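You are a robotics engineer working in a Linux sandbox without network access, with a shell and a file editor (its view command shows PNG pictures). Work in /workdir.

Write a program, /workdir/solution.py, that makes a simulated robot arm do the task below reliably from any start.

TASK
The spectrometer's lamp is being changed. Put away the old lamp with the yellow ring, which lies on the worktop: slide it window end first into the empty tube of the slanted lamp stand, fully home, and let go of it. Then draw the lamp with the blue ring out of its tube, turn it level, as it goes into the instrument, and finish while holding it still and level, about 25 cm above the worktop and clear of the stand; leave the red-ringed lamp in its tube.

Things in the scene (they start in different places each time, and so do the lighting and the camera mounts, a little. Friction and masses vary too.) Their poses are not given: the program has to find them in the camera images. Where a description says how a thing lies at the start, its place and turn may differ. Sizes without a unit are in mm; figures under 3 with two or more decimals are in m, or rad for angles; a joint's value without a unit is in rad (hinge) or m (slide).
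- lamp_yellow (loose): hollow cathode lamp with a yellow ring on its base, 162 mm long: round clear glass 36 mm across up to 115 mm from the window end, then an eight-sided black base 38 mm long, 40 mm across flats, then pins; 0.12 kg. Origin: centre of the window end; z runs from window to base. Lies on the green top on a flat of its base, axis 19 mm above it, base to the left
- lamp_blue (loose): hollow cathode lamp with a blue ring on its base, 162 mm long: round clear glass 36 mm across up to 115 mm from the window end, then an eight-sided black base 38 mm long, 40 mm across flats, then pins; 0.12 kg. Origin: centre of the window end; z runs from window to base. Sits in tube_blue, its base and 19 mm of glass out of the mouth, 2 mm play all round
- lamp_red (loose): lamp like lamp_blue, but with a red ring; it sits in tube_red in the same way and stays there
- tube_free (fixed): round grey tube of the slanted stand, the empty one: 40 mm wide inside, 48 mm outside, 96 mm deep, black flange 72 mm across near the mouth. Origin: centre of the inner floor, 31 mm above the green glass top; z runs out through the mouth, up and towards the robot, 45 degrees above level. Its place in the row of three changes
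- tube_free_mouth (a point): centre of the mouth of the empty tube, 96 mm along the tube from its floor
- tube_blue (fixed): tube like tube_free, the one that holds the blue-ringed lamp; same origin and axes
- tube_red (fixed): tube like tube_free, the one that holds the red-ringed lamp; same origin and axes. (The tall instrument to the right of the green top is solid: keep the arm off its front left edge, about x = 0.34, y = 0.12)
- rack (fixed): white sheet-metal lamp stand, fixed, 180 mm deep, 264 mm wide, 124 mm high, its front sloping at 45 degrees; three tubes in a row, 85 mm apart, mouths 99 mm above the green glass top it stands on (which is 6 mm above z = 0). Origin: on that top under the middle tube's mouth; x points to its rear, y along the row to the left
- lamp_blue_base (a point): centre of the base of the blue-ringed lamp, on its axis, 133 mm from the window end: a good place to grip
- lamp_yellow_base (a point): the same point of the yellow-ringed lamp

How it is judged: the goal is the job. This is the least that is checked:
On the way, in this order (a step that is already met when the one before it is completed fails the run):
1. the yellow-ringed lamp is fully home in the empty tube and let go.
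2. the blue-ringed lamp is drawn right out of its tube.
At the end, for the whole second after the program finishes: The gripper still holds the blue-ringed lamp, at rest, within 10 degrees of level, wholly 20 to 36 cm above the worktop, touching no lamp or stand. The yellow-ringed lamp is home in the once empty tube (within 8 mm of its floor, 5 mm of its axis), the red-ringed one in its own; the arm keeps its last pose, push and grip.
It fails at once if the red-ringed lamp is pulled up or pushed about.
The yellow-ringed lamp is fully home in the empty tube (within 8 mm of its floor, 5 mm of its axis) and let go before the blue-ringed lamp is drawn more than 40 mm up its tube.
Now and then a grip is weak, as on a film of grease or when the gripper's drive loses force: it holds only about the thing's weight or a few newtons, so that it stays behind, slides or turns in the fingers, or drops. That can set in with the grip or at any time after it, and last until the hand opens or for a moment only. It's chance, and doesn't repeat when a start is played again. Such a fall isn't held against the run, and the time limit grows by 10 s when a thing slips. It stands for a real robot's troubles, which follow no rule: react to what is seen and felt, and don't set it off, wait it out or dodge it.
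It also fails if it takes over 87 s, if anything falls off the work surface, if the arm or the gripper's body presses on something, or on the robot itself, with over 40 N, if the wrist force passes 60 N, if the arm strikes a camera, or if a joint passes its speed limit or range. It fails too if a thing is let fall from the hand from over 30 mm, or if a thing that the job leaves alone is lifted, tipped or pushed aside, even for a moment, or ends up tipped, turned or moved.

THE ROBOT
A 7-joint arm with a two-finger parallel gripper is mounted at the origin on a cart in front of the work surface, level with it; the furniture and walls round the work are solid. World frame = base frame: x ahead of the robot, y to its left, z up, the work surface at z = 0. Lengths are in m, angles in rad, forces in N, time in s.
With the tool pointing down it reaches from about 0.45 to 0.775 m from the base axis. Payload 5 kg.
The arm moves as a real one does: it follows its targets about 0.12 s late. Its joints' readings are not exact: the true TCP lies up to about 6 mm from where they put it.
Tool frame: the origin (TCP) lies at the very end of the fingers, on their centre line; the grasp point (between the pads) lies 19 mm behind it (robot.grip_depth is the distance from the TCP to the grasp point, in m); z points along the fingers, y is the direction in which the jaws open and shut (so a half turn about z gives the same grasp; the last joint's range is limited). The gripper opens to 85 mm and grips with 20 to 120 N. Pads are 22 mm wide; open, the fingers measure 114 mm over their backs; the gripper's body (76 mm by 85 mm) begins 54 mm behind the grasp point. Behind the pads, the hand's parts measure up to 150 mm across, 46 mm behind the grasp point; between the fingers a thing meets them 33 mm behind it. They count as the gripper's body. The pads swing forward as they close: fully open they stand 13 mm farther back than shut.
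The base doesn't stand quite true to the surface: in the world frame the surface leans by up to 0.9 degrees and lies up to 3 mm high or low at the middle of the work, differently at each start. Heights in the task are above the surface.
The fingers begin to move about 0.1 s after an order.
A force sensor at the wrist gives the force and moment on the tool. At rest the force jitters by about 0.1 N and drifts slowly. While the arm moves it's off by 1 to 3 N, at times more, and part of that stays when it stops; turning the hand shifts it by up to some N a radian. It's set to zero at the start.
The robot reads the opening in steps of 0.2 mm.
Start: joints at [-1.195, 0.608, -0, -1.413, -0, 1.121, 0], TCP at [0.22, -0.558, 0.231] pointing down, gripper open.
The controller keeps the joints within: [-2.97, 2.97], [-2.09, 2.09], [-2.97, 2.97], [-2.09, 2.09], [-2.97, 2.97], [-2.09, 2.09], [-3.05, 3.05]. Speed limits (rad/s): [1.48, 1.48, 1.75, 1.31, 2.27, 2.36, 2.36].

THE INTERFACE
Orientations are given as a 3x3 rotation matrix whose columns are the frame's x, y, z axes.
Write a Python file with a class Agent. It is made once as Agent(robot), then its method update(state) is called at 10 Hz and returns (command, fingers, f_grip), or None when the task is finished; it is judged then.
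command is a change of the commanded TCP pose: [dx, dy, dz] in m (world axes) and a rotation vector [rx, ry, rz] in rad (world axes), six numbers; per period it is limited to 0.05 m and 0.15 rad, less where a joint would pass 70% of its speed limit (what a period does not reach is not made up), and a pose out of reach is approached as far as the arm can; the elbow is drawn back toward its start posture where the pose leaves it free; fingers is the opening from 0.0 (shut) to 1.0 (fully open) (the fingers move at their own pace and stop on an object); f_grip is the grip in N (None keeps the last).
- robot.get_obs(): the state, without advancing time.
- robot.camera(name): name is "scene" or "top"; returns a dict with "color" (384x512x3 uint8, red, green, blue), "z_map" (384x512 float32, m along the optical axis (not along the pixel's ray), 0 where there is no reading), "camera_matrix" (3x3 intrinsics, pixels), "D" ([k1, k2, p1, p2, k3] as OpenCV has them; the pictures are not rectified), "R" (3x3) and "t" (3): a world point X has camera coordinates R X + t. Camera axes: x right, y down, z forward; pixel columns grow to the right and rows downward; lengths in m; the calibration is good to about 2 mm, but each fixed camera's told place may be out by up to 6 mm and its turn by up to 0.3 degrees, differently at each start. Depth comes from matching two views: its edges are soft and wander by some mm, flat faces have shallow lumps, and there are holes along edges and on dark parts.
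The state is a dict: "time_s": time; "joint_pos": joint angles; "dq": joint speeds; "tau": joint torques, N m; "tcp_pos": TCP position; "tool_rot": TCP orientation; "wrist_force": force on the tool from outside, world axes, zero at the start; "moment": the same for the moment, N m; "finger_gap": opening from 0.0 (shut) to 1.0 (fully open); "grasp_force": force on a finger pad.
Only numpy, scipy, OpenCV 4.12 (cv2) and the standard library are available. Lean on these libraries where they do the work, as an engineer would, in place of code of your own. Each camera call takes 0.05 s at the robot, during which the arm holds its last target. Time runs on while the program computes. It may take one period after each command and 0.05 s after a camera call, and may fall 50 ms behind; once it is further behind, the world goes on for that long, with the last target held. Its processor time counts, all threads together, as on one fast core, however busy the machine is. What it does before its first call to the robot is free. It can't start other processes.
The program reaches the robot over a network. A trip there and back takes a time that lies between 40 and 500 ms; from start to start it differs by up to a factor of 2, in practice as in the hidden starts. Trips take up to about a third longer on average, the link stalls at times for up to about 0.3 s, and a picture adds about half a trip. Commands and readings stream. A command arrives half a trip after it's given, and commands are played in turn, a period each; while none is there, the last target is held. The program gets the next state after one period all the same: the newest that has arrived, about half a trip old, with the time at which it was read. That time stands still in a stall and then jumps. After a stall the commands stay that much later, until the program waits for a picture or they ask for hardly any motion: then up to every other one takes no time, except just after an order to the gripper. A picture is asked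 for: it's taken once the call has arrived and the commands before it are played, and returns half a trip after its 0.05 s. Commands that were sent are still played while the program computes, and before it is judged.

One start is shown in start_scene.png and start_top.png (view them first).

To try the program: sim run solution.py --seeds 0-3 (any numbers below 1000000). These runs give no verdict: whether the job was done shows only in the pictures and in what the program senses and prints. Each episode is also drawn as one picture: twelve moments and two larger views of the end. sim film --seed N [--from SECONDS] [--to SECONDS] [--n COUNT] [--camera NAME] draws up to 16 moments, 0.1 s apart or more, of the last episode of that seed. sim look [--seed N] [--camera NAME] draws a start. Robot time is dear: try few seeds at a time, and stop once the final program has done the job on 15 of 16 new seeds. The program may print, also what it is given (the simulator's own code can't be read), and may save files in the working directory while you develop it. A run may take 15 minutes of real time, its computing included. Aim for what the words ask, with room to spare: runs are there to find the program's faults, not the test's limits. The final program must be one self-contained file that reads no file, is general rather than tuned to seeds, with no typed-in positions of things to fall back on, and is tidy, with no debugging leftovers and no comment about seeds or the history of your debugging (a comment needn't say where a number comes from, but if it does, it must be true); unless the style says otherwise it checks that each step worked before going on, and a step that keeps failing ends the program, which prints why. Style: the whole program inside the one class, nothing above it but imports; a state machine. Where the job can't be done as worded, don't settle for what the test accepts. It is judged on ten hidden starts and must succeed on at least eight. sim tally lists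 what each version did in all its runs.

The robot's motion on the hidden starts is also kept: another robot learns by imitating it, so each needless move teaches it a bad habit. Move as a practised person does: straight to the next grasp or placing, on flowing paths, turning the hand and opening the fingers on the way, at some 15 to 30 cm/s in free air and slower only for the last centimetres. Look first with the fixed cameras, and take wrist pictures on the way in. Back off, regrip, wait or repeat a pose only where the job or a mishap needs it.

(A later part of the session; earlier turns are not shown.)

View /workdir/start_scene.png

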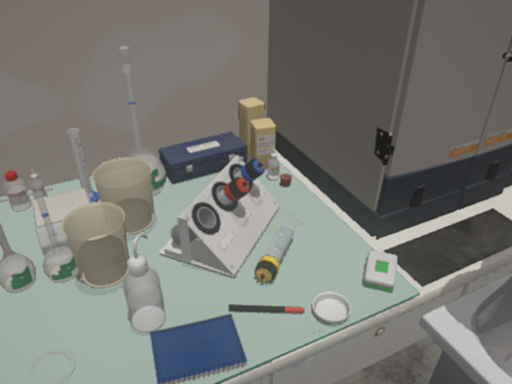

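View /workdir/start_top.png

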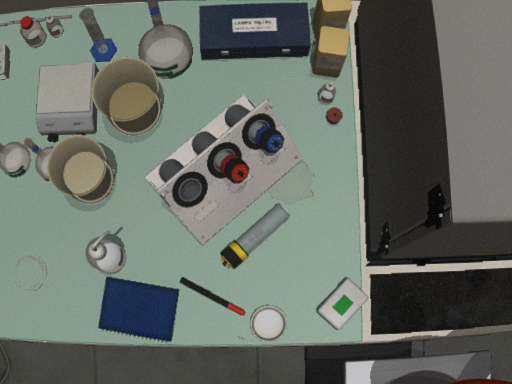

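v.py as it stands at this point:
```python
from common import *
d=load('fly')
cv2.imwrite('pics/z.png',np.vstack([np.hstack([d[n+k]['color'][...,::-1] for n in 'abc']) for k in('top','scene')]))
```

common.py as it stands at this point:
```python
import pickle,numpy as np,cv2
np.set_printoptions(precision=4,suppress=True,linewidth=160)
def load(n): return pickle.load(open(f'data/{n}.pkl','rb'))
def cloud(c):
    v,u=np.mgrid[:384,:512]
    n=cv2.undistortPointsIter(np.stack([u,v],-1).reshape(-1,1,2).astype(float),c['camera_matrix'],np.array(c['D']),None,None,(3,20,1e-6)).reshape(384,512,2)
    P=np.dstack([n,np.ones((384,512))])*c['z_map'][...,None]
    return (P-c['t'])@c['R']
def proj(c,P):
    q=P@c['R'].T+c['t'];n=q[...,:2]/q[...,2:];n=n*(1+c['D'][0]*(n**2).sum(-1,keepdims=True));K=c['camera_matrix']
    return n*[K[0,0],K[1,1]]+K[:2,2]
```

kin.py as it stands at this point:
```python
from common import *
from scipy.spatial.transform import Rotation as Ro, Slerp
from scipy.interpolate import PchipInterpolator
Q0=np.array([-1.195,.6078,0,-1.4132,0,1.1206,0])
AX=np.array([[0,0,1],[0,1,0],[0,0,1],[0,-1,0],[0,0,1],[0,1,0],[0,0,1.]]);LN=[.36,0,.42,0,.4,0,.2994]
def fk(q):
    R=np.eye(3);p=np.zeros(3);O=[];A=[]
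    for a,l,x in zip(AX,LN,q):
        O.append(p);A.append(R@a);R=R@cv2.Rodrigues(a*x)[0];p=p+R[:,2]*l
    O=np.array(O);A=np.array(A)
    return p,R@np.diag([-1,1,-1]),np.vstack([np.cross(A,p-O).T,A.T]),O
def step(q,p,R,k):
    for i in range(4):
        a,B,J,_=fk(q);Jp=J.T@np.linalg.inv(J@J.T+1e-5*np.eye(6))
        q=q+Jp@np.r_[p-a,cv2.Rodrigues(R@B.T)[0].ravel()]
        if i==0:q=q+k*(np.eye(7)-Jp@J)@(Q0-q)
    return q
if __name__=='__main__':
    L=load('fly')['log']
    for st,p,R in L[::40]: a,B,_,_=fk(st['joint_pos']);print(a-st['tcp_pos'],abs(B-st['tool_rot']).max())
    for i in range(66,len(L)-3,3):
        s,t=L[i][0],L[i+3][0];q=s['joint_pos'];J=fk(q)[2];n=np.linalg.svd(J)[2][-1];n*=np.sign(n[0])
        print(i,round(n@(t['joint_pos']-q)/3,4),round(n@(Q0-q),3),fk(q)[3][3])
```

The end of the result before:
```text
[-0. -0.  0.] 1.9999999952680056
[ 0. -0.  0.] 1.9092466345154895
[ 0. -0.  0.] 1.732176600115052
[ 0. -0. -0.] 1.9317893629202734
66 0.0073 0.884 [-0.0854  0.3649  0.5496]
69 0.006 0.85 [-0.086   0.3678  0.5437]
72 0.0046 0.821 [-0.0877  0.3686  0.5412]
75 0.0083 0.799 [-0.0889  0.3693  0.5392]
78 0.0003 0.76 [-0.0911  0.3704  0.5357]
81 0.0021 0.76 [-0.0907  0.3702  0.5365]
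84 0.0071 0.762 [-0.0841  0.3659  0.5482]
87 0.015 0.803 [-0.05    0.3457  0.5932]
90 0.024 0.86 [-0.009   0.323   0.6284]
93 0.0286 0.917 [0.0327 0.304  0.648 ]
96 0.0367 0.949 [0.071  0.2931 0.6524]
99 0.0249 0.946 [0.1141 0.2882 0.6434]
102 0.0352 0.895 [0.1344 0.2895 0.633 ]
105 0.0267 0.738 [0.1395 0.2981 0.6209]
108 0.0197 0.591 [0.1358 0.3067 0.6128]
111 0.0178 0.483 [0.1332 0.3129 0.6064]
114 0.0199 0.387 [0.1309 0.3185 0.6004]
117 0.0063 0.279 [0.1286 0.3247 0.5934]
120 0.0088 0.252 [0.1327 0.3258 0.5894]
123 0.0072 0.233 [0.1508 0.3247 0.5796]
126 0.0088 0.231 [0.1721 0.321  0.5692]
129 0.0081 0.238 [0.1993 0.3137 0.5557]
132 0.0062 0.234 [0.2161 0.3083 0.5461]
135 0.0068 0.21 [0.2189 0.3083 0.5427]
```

```bash
cd /workdir; sed -i 's/np.diag(\[-1,1,-1\])/np.diag([-1,-1,1])/' kin.py; cat > v.py <<'E'
from kin import *
L=load('fly')['log'];A=[];b=[];T=[]
for i in range(0,len(L)-2,2):
    s,t=L[i][0],L[i+2][0];dt=t['time_s']-s['time_s']
    if not .1<dt<.3 or 75<i<82 or 116<i<122: continue
    q=(s['joint_pos']+t['joint_pos'])/2;J=fk(q)[2];n=np.linalg.svd(J)[2][-1];n*=np.sign(-n[2])
    A.append(n*(Q0-q));b.append(n@(t['joint_pos']-s['joint_pos'])/dt/10);T.append(i)
A=np.array(A);b=np.array(b);w=np.linalg.lstsq(A,b,rcond=1e-3)[0];print(w)
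for t,a,c in zip(T,A,b):print(t,a.round(2),round(a.sum(),2),round(c,4),round(a@w,4))
E
python3 v.py
```

```text
[-0.027   0.0883  0.0563 -0.      0.0148  0.0494  0.0099]
2 [-0. -0.  0.  0. -0. -0.  0.] -0.0 0.0 0.0
4 [-0. -0.  0.  0.  0.  0.  0.] -0.0 0.0 0.0001
6 [-0. -0.  0. -0.  0.  0.  0.] -0.0 0.0001 0.0002
8 [-0.01 -0.    0.01  0.    0.    0.    0.01] -0.0 0.0004 0.0007
10 [-0.02 -0.    0.01 -0.    0.    0.    0.01] -0.01 0.0007 0.0013
12 [-0.04 -0.    0.02  0.    0.    0.    0.01] -0.01 0.0012 0.002
14 [-0.06 -0.    0.02 -0.    0.    0.    0.01] -0.02 0.0017 0.0028
16 [-0.08 -0.    0.03  0.    0.    0.    0.  ] -0.04 0.0025 0.0039
18 [-0.1   0.    0.05  0.   -0.   -0.   -0.01] -0.06 0.0038 0.0055
20 [-0.12  0.01  0.06 -0.   -0.   -0.   -0.02] -0.08 0.0054 0.0069
22 [-0.15  0.02  0.07 -0.    0.    0.   -0.05] -0.11 0.0064 0.0089
24 [-0.18  0.04  0.08 -0.    0.    0.   -0.08] -0.14 0.0113 0.0118
26 [-0.21  0.06  0.09 -0.    0.01  0.   -0.12] -0.18 0.013 0.0148
28 [-0.24  0.09  0.09 -0.    0.01  0.01 -0.17] -0.21 0.0193 0.0188
30 [-0.28  0.13  0.09 -0.    0.01  0.01 -0.23] -0.27 0.0261 0.0232
32 [-0.32  0.17  0.09 -0.    0.02  0.01 -0.29] -0.31 0.0292 0.0272
34 [-0.35  0.22  0.09 -0.    0.02  0.02 -0.36] -0.35 0.0329 0.032
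36 [-0.38  0.28  0.09 -0.    0.03  0.03 -0.44] -0.4 0.0392 0.0376
38 [-0.4   0.35  0.08 -0.    0.04  0.03 -0.53] -0.43 0.0402 0.0435
40 [-0.41  0.42  0.07 -0.    0.04  0.04 -0.61] -0.45 0.045 0.0485
42 [-0.39  0.48  0.05 -0.    0.05  0.04 -0.7 ] -0.47 0.0489 0.0518
44 [-0.36  0.52  0.02 -0.    0.05  0.04 -0.78] -0.51 0.0512 0.0523
46 [ 0.31 -0.56  0.03 -0.   -0.05 -0.03  0.86] 0.57 -0.0546 -0.0492
48 [ 0.19 -0.59  0.21  0.   -0.04 -0.02  0.95] 0.71 -0.0407 -0.0372
50 [ 0.05 -0.59  0.53  0.   -0.04 -0.02  0.96] 0.89 -0.0192 -0.0152
52 [-0.01 -0.57  0.76  0.   -0.06 -0.02  0.9 ] 1.0 -0.002 -0.0002
54 [-0.02 -0.57  0.9  -0.   -0.09 -0.02  0.84] 1.03 0.0075 0.0065
56 [-0.02 -0.58  0.97 -0.   -0.13 -0.02  0.8 ] 1.02 0.0108 0.0089
58 [-0.   -0.59  1.01 -0.   -0.17 -0.02  0.77] 1.0 0.0108 0.009
60 [ 0.01 -0.6   1.04 -0.   -0.21 -0.01  0.74] 0.96 0.0104 0.0086
62 [ 0.02 -0.61  1.05 -0.   -0.24 -0.01  0.72] 0.93 0.0094 0.008
64 [ 0.03 -0.62  1.06  0.   -0.27 -0.    0.7 ] 0.9 0.0083 0.0071
66 [ 0.03 -0.62  1.06  0.   -0.28 -0.    0.7 ] 0.88 0.0074 0.0063
68 [ 0.03 -0.63  1.05 -0.   -0.29 -0.    0.69] 0.85 0.0066 0.0054
70 [ 0.03 -0.63  1.05  0.   -0.3  -0.    0.69] 0.83 0.0057 0.0044
72 [ 0.03 -0.64  1.04 -0.   -0.3  -0.    0.68] 0.81 0.0051 0.0037
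74 [ 0.03 -0.64  1.04  0.   -0.3  -0.    0.68] 0.8 0.0045 0.0031
82 [ 0.03 -0.64  1.03  0.   -0.31  0.    0.65] 0.76 0.0028 0.0023
84 [ 0.04 -0.61  1.04  0.   -0.31  0.01  0.61] 0.77 0.0052 0.0052
86 [ 0.05 -0.56  1.07 -0.   -0.3   0.01  0.52] 0.8 0.0095 0.0106
88 [ 0.08 -0.51  1.13 -0.   -0.29  0.02  0.42] 0.84 0.0149 0.0169
90 [ 0.11 -0.47  1.2  -0.   -0.29  0.01  0.31] 0.88 0.0204 0.0225
92 [ 0.14 -0.44  1.27 -0.   -0.28  0.    0.21] 0.91 0.0252 0.0271
94 [ 0.18 -0.42  1.35 -0.   -0.28 -0.01  0.13] 0.94 0.0289 0.0304
96 [ 0.21 -0.41  1.42 -0.   -0.28 -0.03  0.05] 0.95 0.0317 0.0325
98 [ 0.23 -0.41  1.47 -0.   -0.28 -0.05 -0.02] 0.94 0.0325 0.0337
100 [ 0.24 -0.41  1.5   0.   -0.29 -0.07 -0.06] 0.91 0.0302 0.0335
102 [ 0.24 -0.42  1.5   0.   -0.3  -0.08 -0.09] 0.85 0.0326 0.0312
104 [ 0.22 -0.44  1.47  0.   -0.31 -0.09 -0.1 ] 0.74 0.0291 0.0271
106 [ 0.21 -0.47  1.43  0.   -0.33 -0.1  -0.1 ] 0.64 0.025 0.0228
108 [ 0.19 -0.49  1.4   0.   -0.34 -0.11 -0.11] 0.55 0.0214 0.019
110 [ 0.18 -0.5   1.38 -0.   -0.35 -0.12 -0.11] 0.48 0.0186 0.016
112 [ 0.18 -0.52  1.36  0.   -0.36 -0.12 -0.11] 0.42 0.0162 0.0134
116 [ 0.16 -0.55  1.31 -0.   -0.39 -0.13 -0.12] 0.28 0.0009 0.0073
122 [ 0.15 -0.55  1.31  0.   -0.41 -0.14 -0.12] 0.23 0.0072 0.006
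124 [ 0.16 -0.55  1.31 -0.   -0.42 -0.15 -0.12] 0.23 0.0082 0.0065
126 [ 0.16 -0.54  1.32  0.   -0.44 -0.15 -0.12] 0.23 0.0082 0.0074
128 [ 0.15 -0.53  1.33  0.   -0.45 -0.15 -0.12] 0.24 0.0082 0.0085
130 [ 0.15 -0.52  1.34  0.   -0.47 -0.15 -0.11] 0.24 0.0082 0.0094
132 [ 0.15 -0.52  1.34 -0.   -0.48 -0.15 -0.11] 0.23 0.0079 0.0095
134 [ 0.15 -0.52  1.33  0.   -0.48 -0.16 -0.11] 0.21 0.0071 0.0088
136 [ 0.14 -0.53  1.32  0.   -0.49 -0.16 -0.11] 0.18 0.0063 0.0079
```

```bash
cd /workdir; cat > v.py <<'E'
from kin import *
import itertools
L=load('fly')['log'];A=[];b=[];T=[];B=[];N=[]
for i in range(0,len(L)-2,2):
    s,t=L[i][0],L[i+2][0];dt=t['time_s']-s['time_s']
    if not .1<dt<.3 or 75<i<84 or 114<i<122: continue
    q=(s['joint_pos']+t['joint_pos'])/2;J=fk(q)[2];n=np.linalg.svd(J)[2][-1];n*=np.sign(-n[2])
    A.append(n*(Q0-q));B.append(n*(t['joint_pos']-s['joint_pos'])/dt/10);T.append(i);N.append(n)
A=np.array(A);B=np.array(B);b=B.sum(1)
r=[]
for m in itertools.product((0,1),repeat=7):
    a=A@m
    if m[3] or not any(m):continue
    k=a@b/(a@a);r.append((np.std(b-k*a),k,m))
for x in sorted(r)[:4]:print(x)
X=np.c_[A,B[:,1:]];w=np.linalg.lstsq(X,B[:,0],rcond=1e-6)[0];print(w,np.std(X@w-B[:,0]))
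X=np.c_[A,N];w=np.linalg.lstsq(X,b,rcond=1e-6)[0];print(w,np.std(X@w-b))
E
python3 v.py
```

```text
(np.float64(0.007043401752390877), np.float64(0.0585584421756092), (0, 1, 1, 0, 1, 1, 0))
(np.float64(0.009194781797280279), np.float64(0.0517798799437572), (0, 1, 1, 0, 1, 0, 0))
(np.float64(0.012387789681741644), np.float64(-0.02764706815907377), (1, 0, 0, 0, 1, 0, 1))
(np.float64(0.012714913452836752), np.float64(-0.05103788509580244), (1, 1, 0, 0, 0, 0, 1))
[-0.0531  0.0372  0.0417 -0.      0.0419  0.0333 -0.0038 -1.2212 -0.5725  0.     -0.108  -0.4912 -0.8552] 0.0008551206829917195
[-0.0223  0.1666  0.055  -0.      0.06   -0.1135  0.0443  0.0355 -0.0039  0.0372 -0.      0.0096  0.1879 -0.0171] 0.0010283981721132414
```

```bash
cd /workdir; cat > v.py <<'E'
from common import *
ims=[];ims2=[]
for i in range(8):
    d=load(f's{i}')
    for k in('top','scene'):
        rs=[]
        for kk in (k,k+'2'):
            c=d[kk];P=cloud(c);col=c['color'].astype(float)
            m=(col[...,1]>col[...,0]*1.05)&(abs(P[...,2]-.006)<.025)&(P[...,0]>.22)&(c['z_map']>0)
            A=np.dstack([P[...,0]-.45,P[...,1]-.35,np.ones((384,512))])
            for th in(.006,.004,.004):
                w=np.linalg.lstsq(A[m],P[m][:,2],rcond=None)[0];r=P[...,2]-A@w;m&=abs(r)<th
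            rs.append((r,m))
        m=rs[0][1]&rs[1][1];b=[cv2.blur(r*m,(9,9)) for r,_ in rs]
        print(i,k,w,rs[0][0][m].std().round(4),b[0][m].std().round(4),(b[0]-b[1])[m].std().round(4))
        hsv=cv2.cvtColor(c['color'],cv2.COLOR_RGB2HSV);y=(abs(hsv[...,0].astype(int)-25)<7)&(hsv[...,1]>130)&(hsv[...,2]>80)&(P[...,2]<.06)&(P[...,0]<.55)&(P[...,1]<.5)&(P[...,1]>.13)
        v,u=np.median(np.argwhere(y),axis=0).astype(int);print('   ',np.percentile(hsv[y],[10,50,90],axis=0).ravel())
        if i<4:(ims if k=='top' else ims2).append(cv2.resize(c['color'][v-65:v+25,u-25:u+65,::-1],None,fx=5,fy=5,interpolation=0))
cv2.imwrite('pics/z.png',np.vstack([np.hstack(ims),np.hstack(ims2)]))
d=load('s0');P=cloud(d['top']);print((P[235:275,272,2]*1000).round());print((d['scene']['z_map'][250,255:300]*1000).round())
E
python3 v.py
```

View /workdir/pics/z.png

```text
0 top [-0.0008  0.0094  0.0087] 0.0021 0.0003 0.0004
    [ 21.3 175.3  97.   24.  220.  168.   24.  227.  204.7]
0 scene [-0.0026  0.0131  0.0078] 0.0015 0.0008 0.0007
    [ 25.  133.  146.4  26.  147.  166.   26.  162.  211.6]
1 top [-0.0131  0.0045 -0.0043] 0.002 0.0003 0.0004
    [ 22. 195.  98.  23. 224. 174.  24. 231. 224.]
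1 scene [-0.0101  0.0015  0.0033] 0.0015 0.0008 0.0007
    [ 23.  167.6 115.   24.  193.  159.   25.  201.  210.8]
2 top [0.0026 0.0117 0.0175] 0.0021 0.0004 0.0004
    [ 21.  178.8  95.   23.  221.  156.   24.  231.2 216. ]
2 scene [0.0045 0.0134 0.0001] 0.0015 0.0008 0.0007
    [ 23.  161.3 105.   24.  189.5 163.   25.  201.  198.7]
3 top [0.0121 0.0009 0.0023] 0.0021 0.0003 0.0004
    [ 20. 185.  98.  22. 219. 149.  23. 230. 195.]
3 scene [0.0174 0.0007 0.0058] 0.0015 0.0008 0.0007
    [ 22.  158.  106.   24.  191.  137.   25.  200.  200.7]
4 top [-0.0116 -0.0011  0.0085] 0.0021 0.0003 0.0004
    [ 22.  171.9  95.8  25.  219.  167.   28.  230.  198. ]
4 scene [-0.0105 -0.0037  0.0121] 0.0015 0.0008 0.0007
    [ 22.  138.  133.6  24.  148.  155.   26.  169.  214. ]
5 top [-0.0011  0.0136 -0.002 ] 0.0021 0.0003 0.0004
    [ 22. 174.  91.  24. 219. 154.  28. 233. 188.]
5 scene [0.0017 0.0103 0.0062] 0.0016 0.0008 0.0007
    [ 22. 152.  96.  24. 185. 141.  26. 205. 218.]
6 top [-0.0095 -0.0002  0.0146] 0.0021 0.0003 0.0004
    [ 21.  156.   98.6  25.  192.  153.   28.  200.  171. ]
6 scene [-0.0073  0.0024  0.0136] 0.0016 0.0008 0.0007
    [ 22. 135. 146.  24. 153. 169.  26. 168. 224.]
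7 top [0.0108 0.0141 0.014 ] 0.0021 0.0003 0.0004
    [ 22.  179.5 100.3  23.  222.  160.5  26.  234.  188. ]
7 scene [0.008  0.0121 0.0043] 0.0016 0.0008 0.0008
    [ 22.  137.9 130.9  24.  151.5 164.   26.  172.  234.1]
[13.  9. 14. 21. 25. 33. 31. 38. 36. 41. 39. 47. 42. 40. 42. 46. 47. 49. 44. 44. 45. 42. 41. 37. 36. 33. 26. 23. 14. 12.  8.  9. 12. 12.  4.  7.  9.  5.  2.
  7.]
[910. 913. 912. 914. 914. 914. 911. 912. 908. 897. 886. 873. 862. 859. 856. 858. 856. 856. 858. 857. 858. 861. 861. 863. 868. 868. 876. 880. 887. 896. 905.
 908. 912. 913. 913. 911. 914. 914. 914. 912. 911. 910. 914. 911. 910.]
```

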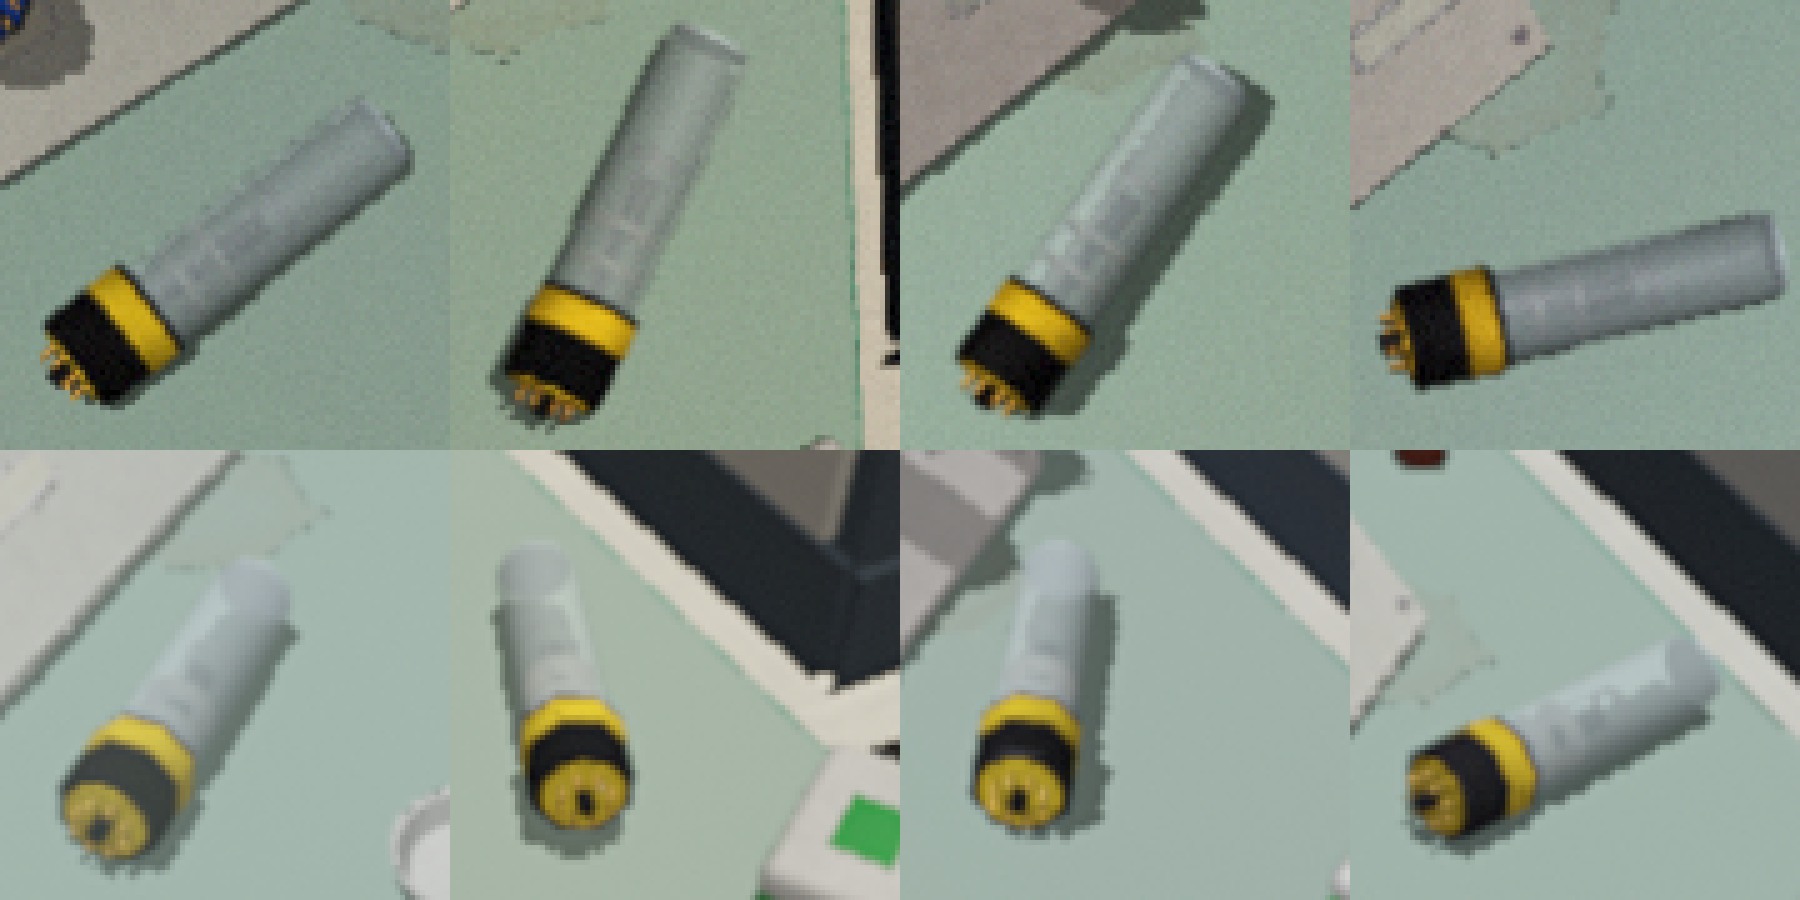

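```bash
cd /workdir; cat > vision.part <<'E'
    # ------------------------------------------------------------------ pictures

    def picture(self, name):
        """Take a picture and add its points, in the frame that both cameras have been brought to."""
        view = dict(self.robot.camera(name))
        view["D"] = np.asarray(view["D"], float)
        view["t"] = view["t"] - view["R"] @ self.camera_shift.get(name, np.zeros(3))
        if name not in self.rays:
            rows, cols = np.indices(view["z_map"].shape)
            pixels = np.dstack([cols, rows]).reshape(-1, 1, 2).astype(np.float32)
            flat = cv2.undistortPoints(pixels, view["camera_matrix"], view["D"])
            self.rays[name] = np.dstack([flat.reshape(*rows.shape, 2), np.ones(rows.shape)])
        view["eye"] = -view["R"].T @ view["t"]
        view["points"] = (self.rays[name] * view["z_map"][..., None]) @ view["R"] + view["eye"]
        view["valid"] = view["z_map"] > 0
        view["rgb"] = cv2.split(view["color"].astype(np.float32))
        view["grey"] = sum(view["rgb"]) / 3
        return view

    @staticmethod
    def project(view, points):
        pixels, _ = cv2.projectPoints(points @ view["R"].T + view["t"], np.zeros(3), np.zeros(3),
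                                      view["camera_matrix"], view["D"])
        return pixels[:, 0]

    @staticmethod
    def sample(image, pixels, order=1):
        return ndimage.map_coordinates(image, [pixels[..., 1], pixels[..., 0]], order=order, mode="nearest")

    @staticmethod
    def tint(view, colour):
        """How strongly each pixel shows a ring's colour, and the mask of those that clearly do."""
        r, g, b = view["rgb"]
        if colour == "yellow":
            tint = np.minimum(r, g) - b
            return tint, (tint > 0.42 * r) & (tint > 35) & (r > 0.95 * g)
        if colour == "blue":
            return b - r, (b - r > 0.4 * b) & (b - g > 0.25 * b) & (b - r > 25)
        return r - g, (r - np.maximum(g, b) > 0.48 * r) & (r - g > 35)

    def unhidden(self, view, points):
        depth = (points @ view["R"].T + view["t"])[:, 2]
        seen = self.sample(view["z_map"], self.project(view, points), order=0)
        return (seen == 0) | (seen > depth - 0.014)

    def match_edges(self, view, image, outline, reach):
        """Find where the image falls off across a model outline (points, tangents, outward vectors).

        Returns which points found an edge, and the edge lines as image normals and offsets."""
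        points, tangents, outward = outline
        pixels = self.project(view, points)
        along = self.unit(self.project(view, points + 1e-3 * tangents) - pixels)
        normals = along[:, ::-1] * [1, -1]
        normals *= np.sign((normals * (self.project(view, points + 1e-3 * outward) - pixels)).sum(1))[:, None]
        steps = np.arange(-reach - 1, reach + 1.01, 0.25)
        line = pixels[:, None] + steps[:, None] * normals[:, None]
        fall = self.sample(image, line - 0.6 * normals[:, None]) - self.sample(image, line + 0.6 * normals[:, None])
        peak, strength = steps[fall.argmax(1)], fall.max(1)
        weight = np.maximum(fall - 0.5 * strength[:, None], 0) * (abs(steps - peak[:, None]) < 1.3)
        offset = (weight * steps).sum(1) / (weight.sum(1) + 1e-9)
        found = (strength > 14) & (abs(peak) <= reach) & self.unhidden(view, points)
        return found, normals[found], ((normals * pixels).sum(1) + offset)[found]

    # ------------------------------------------------------------------ worktop and stand

    def fit_worktop(self, view):
        """Plane of the green top, as (a, b, c) of z = a x + b y + c."""
        r, g, _ = view["rgb"]
        points = view["points"][view["valid"] & (g > 1.04 * r) & (g > 60)][::5]
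        points = points[abs(points[:, 2] - self.TOP_Z) < 0.03]
        terms = np.c_[points[:, :2], np.ones(len(points))]
        plane = np.array([0, 0, np.median(points[:, 2])])
        for band in (0.010, 0.005, 0.004):
            near = abs(terms @ plane - points[:, 2]) < band
            plane = np.linalg.lstsq(terms[near], points[near, 2], rcond=None)[0]
        return plane

    def height(self, points, plane=None):
        plane = self.worktop if plane is None else plane
        return points[..., 2] - points[..., :2] @ plane[:2] - plane[2]

    def stand_axes(self, yaw, plane):
        """Directions out of the tubes, along the row to the left, and up the slope."""
        up = self.unit(np.r_[-plane[:2], 1])
        row = self.unit(np.cross(up, [np.cos(yaw), np.sin(yaw), 0]))
        rear = np.cross(row, up)
        return self.unit(up - rear), row, self.unit(up + rear)

    def blobs(self, view, mask, least):
        """Middle points of the patches of a mask, the largest first."""
        mask = mask & view["valid"]
        count, labels = cv2.connectedComponents(cv2.dilate(mask.astype(np.uint8), np.ones((2, 2), np.uint8)))
        points, labels = view["points"][mask], labels[mask]
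        sizes = np.bincount(labels, minlength=count)
        return [np.median(points[labels == k], axis=0) for k in np.argsort(-sizes)[:5] if sizes[k] >= least]

    def guess_stand(self, view, plane):
        """Rough stand pose from the ends of the red and blue lamps and the three black flanges.

        Returns the middle mouth, the yaw, and the places (-1, 0, 1) of the blue and the red lamp."""
        height = self.height(view["points"], plane)
        high = (height > 0.115) & (height < 0.17)
        blues, reds = (self.blobs(view, self.tint(view, colour)[1] & high, 25) for colour in ("blue", "red"))
        dark = (view["grey"] < 0.35 * np.median(view["grey"])).astype(np.float32)
        best, best_score = None, 0.3
        for blue, red in itertools.product(blues, reds):
            apart = np.linalg.norm(blue - red) / self.PITCH
            if round(apart) not in (1, 2) or abs(apart - round(apart)) > 0.15:
                continue
            side = int(np.sign(np.cross(red, blue)[2]))
            heading = np.arctan2(-side * (blue - red)[0], side * (blue - red)[1])
            for place, turn, back in itertools.product((-1, 0, 1), (-0.06, 0, 0.06), np.arange(0, 0.05, 0.008)):
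                red_place = place - side * round(apart)
                if abs(red_place) > 1:
                    continue
                yaw = heading + turn
                middle = (blue + red) / 2 + back * np.array([np.cos(yaw), np.sin(yaw), 0])
                middle -= (place + red_place) / 2 * self.PITCH * np.array([-np.sin(yaw), np.cos(yaw), 0])
                middle[2] += self.MOUTH_HEIGHT - self.height(middle, plane)
                points, _, outward = self.flange_outline(middle, yaw, plane, 12)
                pixels = self.project(view, np.vstack([points - 0.006 * outward, points + 0.006 * outward]))
                inside, outside = self.sample(dark, pixels).reshape(2, 3, -1)
                shares = (inside - outside).mean(1)
                score = (shares.min() + shares.mean()) / 2
                if score > best_score:
                    best, best_score = (middle, yaw, place, red_place), score
        return best

    def flange_outline(self, middle, yaw, plane, count=72):
        out, row, slope = self.stand_axes(yaw, plane)
        angle = np.tile(np.linspace(0, 2 * np.pi, count, endpoint=False), 3)[:, None]
        radial = np.cos(angle) * row + np.sin(angle) * slope
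        centres = middle - self.FLANGE_BACK * out + np.repeat([-1, 0, 1], count)[:, None] * self.PITCH * row
        return centres + self.FLANGE_RADIUS * radial, np.cos(angle) * slope - np.sin(angle) * row, radial

    def fit_stand(self, view, plane, middle, yaw):
        """Refine the middle mouth and the yaw on the flanges' rims and the depth of the sloping plate."""
        pose = np.r_[middle, yaw]
        cloud = view["points"][view["valid"]]
        cloud = cloud[np.linalg.norm(cloud - middle, axis=1) < 0.17]
        for reach in (6, 3, 1.5):
            out, row, slope = self.stand_axes(pose[3], plane)
            local = (cloud - pose[:3]) @ np.c_[out, row, slope]
            plate = cloud[(abs(local[:, 0] + self.PLATE_BACK) < 0.004 * reach) & (abs(local[:, 1]) < 0.115)
                          & (local[:, 2] < -0.042) & (local[:, 2] > -0.105)][::3]
            outline = self.flange_outline(pose[:3], pose[3], plane)
            found, normals, offsets = self.match_edges(view, -view["grey"], outline, reach)
            if found.sum() < 40 or len(plate) < 100:
                return None

            def misfit(x):
                pixels = self.project(view, self.flange_outline(x[:3], x[3], plane)[0][found])
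                off_plate = (plate - x[:3]) @ self.stand_axes(x[3], plane)[0] + self.PLATE_BACK
                return np.r_[((pixels * normals).sum(1) - offsets) / 0.3, off_plate / 0.004]

            pose = least_squares(misfit, pose, loss="cauchy", f_scale=reach / 1.5,
                                 x_scale=[1, 1, 1, 10], max_nfev=12).x
        return pose

    # ------------------------------------------------------------------ lamps
    # A lamp's pose is (base, axis): the centre of its base, and the direction from window to base.

    def lamp_outline(self, view, base, axis, side):
        """Borders of the coloured ring and end cap, and which of their points face the camera."""
        side = self.unit(side - axis * (side @ axis))
        angle = np.linspace(0, 2 * np.pi, 48, endpoint=False)[:, None]
        radial = np.cos(angle) * side + np.sin(angle) * np.cross(axis, side)
        octagon = self.RING_RADIUS * radial / np.cos((angle + np.pi / 8) % (np.pi / 4) - np.pi / 8)
        window = base - self.BASE_Z * axis
        points = np.vstack([window + self.RING_Z[0] * axis + octagon, window + self.RING_Z[1] * axis + octagon,
                            window + self.CAP_Z * axis + self.CAP_RADIUS * radial])
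        along = np.tile(axis, (len(angle), 1))
        sight = self.unit(view["eye"] - base)
        facing = np.r_[np.tile(radial @ sight > 0.2, 2), along @ sight > 0.45]
        return (points, np.tile(np.cross(axis, radial), (3, 1)), np.vstack([-along, along, radial])), facing

    def glass_points(self, view, cloud, base, axis, band):
        """The points seen along the middle of the glass, away from its soft edges."""
        sight = self.unit(cloud - view["eye"])
        aside = self.unit(np.cross(sight, axis)) @ (base - view["eye"])
        along = (cloud - base) @ axis + self.BASE_Z
        radius = np.linalg.norm(np.cross(cloud - base, axis), axis=1)
        return cloud[(abs(aside) < 0.011) & (along > 0.010) & (along < 0.100)
                     & (abs(radius - self.GLASS_RADIUS) < band)]

    def fit_lamp(self, view, colour, base, axis, side, axis_doubt):
        """Refine a lamp's pose on its coloured parts and the depth of its glass; None if it isn't there.

        side is the normal of a flat of the base; axis_doubt is how far the given axis may be out."""
        tint = self.tint(view, colour)[0]
        cloud = view["points"][view["valid"]]
        cloud = cloud[np.linalg.norm(cloud - (base - 0.075 * axis), axis=1) < 0.08]
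        across = np.array([side, np.cross(axis, side)])

        def pose(x):
            return base + x[:3], self.unit(axis + x[3:] @ across)

        change = np.zeros(5)
        for reach in (4, 2.5, 1.5):
            outline, facing = self.lamp_outline(view, *pose(change), side)
            found, normals, offsets = self.match_edges(view, tint, [part[facing] for part in outline], reach)
            glass = self.glass_points(view, cloud, *pose(change), 0.003 * reach)
            if found.sum() < 12 or len(glass) < 60:
                return None

            def misfit(x):
                centre, direction = pose(x)
                points = self.lamp_outline(view, centre, direction, side)[0][0][facing][found]
                radius = np.linalg.norm(np.cross(glass - centre, direction), axis=1)
                return np.r_[((self.project(view, points) * normals).sum(1) - offsets) / 0.4,
                             (radius - self.GLASS_RADIUS) / 0.004, x[3:] / axis_doubt]

            change = least_squares(misfit, change, loss="soft_l1", x_scale=[1, 1, 1, 10, 10], max_nfev=10).x
        return pose(change)

    def find_lamp(self, view, colour):
        """Search a whole picture for a lamp that is out of the tubes, however it lies."""
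        height = self.height(view["points"])
        local = (view["points"] - self.middle) @ np.c_[self.out, self.row, self.slope]
        stand = (local[..., 0] < 0.002) & (abs(local[..., 1]) < 0.14) & (abs(local[..., 2] + 0.04) < 0.1)
        loose = view["valid"] & (height > 0.016) & ~stand
        coloured = self.tint(view, colour)[1]
        cloud = view["points"][loose & ~coloured & (view["grey"] > 0.4 * np.median(view["grey"]))]
        index = np.arange(1500)
        rise, turn = 1 - (2 * index + 1) / len(index), index * np.pi * (3 - np.sqrt(5))
        axes = np.c_[np.sqrt(1 - rise ** 2) * np.cos(turn), np.sqrt(1 - rise ** 2) * np.sin(turn), rise]
        within_reach = np.hypot(view["points"][..., 0], view["points"][..., 1]) < 0.78
        for spot in self.blobs(view, coloured & loose & within_reach, 15):
            ring = spot + 0.017 * self.unit(spot - view["eye"])
            near = cloud[np.linalg.norm(cloud - ring, axis=1) < 0.13] - ring
            if len(near) < 100:
                continue
            few = near[::1 + len(near) // 400]
            along = few @ axes.T
            radius = np.sqrt(np.maximum((few ** 2).sum(1)[:, None] - along ** 2, 0))
            axis = axes[((along > 0.02) * np.exp(-((radius - 0.016) / 0.005) ** 2)).sum(0).argmax()]
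            glass = near[(near @ axis > 0.015) & (np.linalg.norm(np.cross(near, axis), axis=1) < 0.028)]
            if len(glass) < 100:
                continue
            across = null_space(axis[None]).T

            def misfit(x):
                off_axis = np.cross(glass - x[:2] @ across, self.unit(axis + x[2:] @ across))
                return np.linalg.norm(off_axis, axis=1) - self.GLASS_RADIUS

            x = least_squares(misfit, np.zeros(4), loss="soft_l1", f_scale=0.002, max_nfev=15).x
            ring, axis = ring + x[:2] @ across, -self.unit(axis + x[2:] @ across)
            for spot_z in (np.mean(self.RING_Z), self.CAP_Z):
                lamp = self.fit_lamp(view, colour, ring + (self.BASE_Z - spot_z) * axis, axis,
                                     self.flat_side(axis), 0.01)
                if lamp is not None:
                    return lamp
        return None

    def flat_side(self, axis):
        """Normal of a flat of the base: level on a lying lamp, where the jaws last were on an upright one."""
        side = self.rot.as_matrix()[:, 1] if abs(axis[2]) > 0.9 else np.cross(self.UP, axis)
        return self.unit(side - axis * (side @ axis))

    @staticmethod
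    def unit(vectors):
        return vectors / (np.linalg.norm(vectors, axis=-1, keepdims=True) + 1e-12)
E
cat > head0.part <<'E'
import itertools
import cv2
import numpy as np
from scipy import ndimage
from scipy.linalg import null_space
from scipy.optimize import least_squares
class Agent:
    UP=np.array([0,0,1.]);TOP_Z=.006;PITCH=.085;MOUTH_HEIGHT=.099;FLANGE_BACK=.002;FLANGE_RADIUS=.036;PLATE_BACK=.005
    RING_RADIUS=.0203;BASE_Z=.133;RING_Z=(.117,.130);CAP_Z=.153;CAP_RADIUS=.017;GLASS_RADIUS=.018
    def __init__(s,r): s.robot=r;s.rays={};s.camera_shift={}
E
cat head0.part vision.part > vis0.py; cat > v.py <<'E'
from common import *
from vis0 import *
import time
class Rb:
    def __init__(s,d):s.camera=lambda n:d[n]
ims=[]
for i in range(8):
    a=Agent(Rb(load(f's{i}')));print('seed',i)
    for k in('top','top2','scene','scene2'):
        t=[time.time()];v=a.picture(k);pl=a.fit_worktop(v);t+=[time.time()]
        if k=='top':g=a.guess_stand(v,pl);print(g);m,y=g[:2]
        m=m.copy();m[2]+=.099-a.height(m,pl)
        t+=[time.time()];p=a.fit_stand(v,pl,m,y);t+=[time.time()]
        if k=='top':m,y=p[:3],p[3]
        a.worktop=pl;a.middle=p[:3];a.out,a.row,a.slope=a.stand_axes(p[3],pl)
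        L=a.find_lamp(v,'yellow');t+=[time.time()]
        o=a.flange_outline(p[:3],p[3],pl);f,n,of=a.match_edges(v,-v['grey'],o,1.5);r=of-(a.project(v,o[0][f])*n).sum(1)
        o2,fa=a.lamp_outline(v,*L,a.flat_side(L[1]));o2=[x[fa] for x in o2];f2,n,of=a.match_edges(v,a.tint(v,'yellow')[0],o2,2);r2=of-(a.project(v,o2[0][f2])*n).sum(1);idx=(np.arange(144)//48)[fa][f2]
        print(k.ljust(6),p,round(a.height(p[:3]),4),f.sum(),np.median(r).round(2),'|',L[0]-p[:3],L[1],round(a.height(L[0]),4),np.array([r2[idx==j].mean() if (idx==j).any() else 0 for j in range(3)]).round(2))
        if i<4 and k[-1]!='2':
            im=cv2.resize(v['color'][...,::-1],None,fx=3,fy=3,interpolation=cv2.INTER_CUBIC)
            for u in a.project(v,np.vstack([o[0][f],o2[0][f2],L[0]-.133*L[1]+.018*np.outer(np.linspace(-1,1,5),a.flat_side(L[1]))])):cv2.circle(im,tuple(np.round(u*3+1).astype(int)),1,(255,0,255),-1)
            ims.append(im[270:900,480:1110])
    print(np.diff(t))
cv2.imwrite('pics/z.png',np.vstack([np.hstack(ims[0:6:2]),np.hstack(ims[1:6:2])]))
E
OMP_NUM_THREADS=1 python3 v.py
```

View /workdir/pics/z.png

```text
seed 0
(array([0.5435, 0.3884, 0.1077]), np.float64(0.5488956356107408), 1, -1)
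top    [0.5433 0.3856 0.1103 0.5496] 0.1017 184 -0.08 | [-0.1878  0.0069 -0.0823] [-0.6089  0.7928  0.0282] 0.019 [0.19 0.19 0.  ]
top2   [0.5433 0.3856 0.1103 0.5493] 0.1016 182 -0.09 | [-0.1872  0.006  -0.086 ] [-0.6092  0.7925 -0.0292] 0.0155 [0.18 0.18 0.  ]
scene  [0.5344 0.3827 0.1071 0.5502] 0.0993 169 -0.25 | [-0.1868  0.0071 -0.078 ] [-0.6038  0.796   0.0423] 0.0207 [0.11 0.59 0.22]
scene2 [0.5343 0.3827 0.1073 0.5519] 0.0993 171 -0.25 | [-0.1874  0.0076 -0.0773] [-0.6134  0.7883  0.0483] 0.0214 [0.12 0.61 0.17]
[0.0189 0.     0.0419 0.0574]
seed 1
(array([0.5081, 0.3861, 0.0935]), np.float64(0.7737204795448375), -1, 0)
top    [0.5072 0.3848 0.0964 0.7401] 0.1019 179 -0.03 | [-0.1603 -0.1356 -0.0821] [-0.8918  0.4513  0.0322] 0.0182 [0.18 0.2  0.  ]
top2   [0.5074 0.3849 0.0957 0.741 ] 0.1012 181 -0.02 | [-0.1602 -0.1367 -0.0835] [-0.8926  0.4509  0.0028] 0.0164 [0.15 0.17 0.  ]
scene  [0.5093 0.3782 0.102  0.7421] 0.0997 155 -0.28 | [-0.1498 -0.1322 -0.0836] [0.8676 0.4972 0.0093] 0.0147 [0.17 0.07 0.  ]
scene2 [0.5097 0.378  0.1017 0.7425] 0.0993 157 -0.29 | [-0.1574 -0.1339 -0.0764] [-0.8991  0.4358  0.0414] 0.0215 [-0.17  0.8   0.12]
[0.0188 0.     0.042  0.0943]
seed 2
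(array([0.5475, 0.332 , 0.1166]), np.float64(0.6417423387052537), 0, -1)
top    [0.5469 0.3296 0.1162 0.6387] 0.0986 183 -0.11 | [-0.1782 -0.0305 -0.0814] [-0.7833  0.621   0.0269] 0.0183 [0.12 0.18 0.  ]
top2   [0.5465 0.3297 0.1177 0.6397] 0.1001 182 -0.12 | [-0.1781 -0.0298 -0.0805] [-0.7799  0.6236  0.0541] 0.0205 [0.16 0.2  0.  ]
scene  [0.5414 0.3332 0.0986 0.6429] 0.0993 167 -0.29 | [-0.1743 -0.0324 -0.0828] [-0.7917  0.6108  0.0055] 0.0177 [-0.08  0.69  0.33]
scene2 [0.5412 0.3333 0.0989 0.644 ] 0.0993 167 -0.31 | [-0.1738 -0.0325 -0.0831] [-0.8029  0.596  -0.0066] 0.0174 [-0.11  0.71  0.37]
[0.0186 0.     0.0388 0.0588]
seed 3
(array([0.489 , 0.3946, 0.1011]), np.float64(0.6589149629165612), 0, 1)
top    [0.4906 0.3913 0.1028 0.6668] 0.1006 186 -0.04 | [-0.0947 -0.1102 -0.0813] [-0.2276  0.9731  0.0367] 0.0207 [0.2  0.18 0.  ]
top2   [0.4911 0.3914 0.1006 0.6662] 0.0982 186 -0.01 | [-0.0957 -0.1104 -0.079 ] [-0.2263  0.9734  0.0358] 0.0205 [0.18 0.18 0.  ]
scene  [0.4868 0.3993 0.1051 0.6736] 0.0987 147 -0.27 | [-0.0938 -0.1096 -0.0785] [-0.2274  0.9734  0.0293] 0.0219 [-0.13  0.82  0.11]
scene2 [0.487  0.3994 0.1052 0.678 ] 0.0988 146 -0.29 | [-0.0939 -0.1097 -0.0787] [-0.2275  0.9734  0.0274] 0.0218 [-0.11  0.81  0.15]
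[0.0197 0.     0.0449 0.0531]
seed 4
(array([0.5535, 0.3924, 0.1063]), np.float64(0.5646170278321668), -1, 0)
top    [0.5524 0.3897 0.1071 0.561 ] 0.0998 182 -0.1 | [-0.1855 -0.006  -0.0784] [-0.5862  0.8099  0.0221] 0.0195 [0.11 0.1  0.  ]
top2   [0.5523 0.3898 0.1074 0.5618] 0.1002 184 -0.12 | [-0.187  -0.0075 -0.0796] [-0.593   0.8051  0.0115] 0.0186 [0.13 0.12 0.  ]
scene  [0.5543 0.3918 0.1098 0.5759] 0.099 171 -0.38 | [-0.1825 -0.0082 -0.0783] [-0.5973  0.8019  0.0164] 0.0187 [-0.03  0.54  0.21]
scene2 [0.5538 0.3922 0.1104 0.5789] 0.0995 167 -0.37 | [-0.1823 -0.0082 -0.0785] [-0.6045  0.7961  0.0278] 0.0192 [-0.01  0.58  0.15]
[0.0183 0.     0.0423 0.0544]
seed 5
(array([0.5065, 0.4611, 0.0979]), np.float64(0.6114761265611756), 1, -1)
top    [0.5055 0.46   0.1009 0.6033] 0.102 185 -0.16 | [-0.0677 -0.2259 -0.0806] [-0.8446  0.5275  0.0914] 0.0241 [0.13 0.2  0.  ]
top2   [0.5056 0.46   0.1005 0.6045] 0.1014 182 -0.16 | [-0.0674 -0.2267 -0.082 ] [-0.8498  0.5228  0.0678] 0.0222 [0.13 0.21 0.  ]
scene  [0.5071 0.4618 0.106  0.6121] 0.0989 168 -0.48 | [-0.0647 -0.2252 -0.0795] [-0.8399  0.5405  0.0488] 0.0219 [-0.13  0.83 -0.02]
scene2 [0.5071 0.4618 0.1063 0.6148] 0.099 166 -0.52 | [-0.0635 -0.2261 -0.0808] [-0.8446  0.5343  0.0336] 0.0207 [-0.18  0.83  0.03]
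[0.0187 0.     0.048  0.0507]
seed 6
(array([0.5097, 0.3638, 0.1126]), np.float64(0.6308806587524399), -1, 1)
top    [0.5095 0.3621 0.1147 0.6274] 0.101 184 -0.01 | [-0.1878 -0.0322 -0.0806] [-0.4642  0.8852  0.0305] 0.019 [0.13 0.12 0.  ]
top2   [0.5094 0.362  0.115  0.6277] 0.1011 185 -0.02 | [-0.1878 -0.0325 -0.0823] [-0.4564  0.8897  0.0144] 0.0173 [0.13 0.11 0.  ]
scene  [0.511  0.3676 0.1119 0.6296] 0.0986 167 -0.29 | [-0.1865 -0.0323 -0.0771] [-0.4607  0.8873  0.0216] 0.0203 [0.02 0.49 0.23]
scene2 [0.5106 0.3678 0.1122 0.6304] 0.099 169 -0.28 | [-0.1862 -0.0325 -0.0774] [-0.4526  0.8911  0.0334] 0.0204 [0.03 0.5  0.2 ]
[0.0186 0.     0.0443 0.0518]
seed 7
(array([0.5315, 0.3665, 0.114 ]), np.float64(0.6025107550209554), 0, 1)
top    [0.5316 0.3653 0.1132 0.6002] 0.0981 179 -0.09 | [-0.2011 -0.0153 -0.0796] [-0.5141  0.8561  0.0533] 0.0208 [0.12 0.11 0.  ]
top2   [0.5316 0.3653 0.1132 0.6001] 0.0982 184 -0.08 | [-0.2006 -0.0154 -0.0811] [-0.5254  0.8501  0.0364] 0.0196 [0.12 0.1  0.  ]
scene  [0.5253 0.3658 0.1038 0.602 ] 0.0991 152 -0.28 | [-0.1979 -0.0161 -0.0816] [-0.5136  0.8579  0.017 ] 0.0193 [0.05 0.57 0.26]
scene2 [0.5254 0.3657 0.1038 0.6019] 0.0989 154 -0.27 | [-0.1975 -0.0163 -0.082 ] [-0.5207  0.8536  0.0114] 0.0186 [0.06 0.54 0.28]
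[0.0198 0.     0.0359 0.0526]
```

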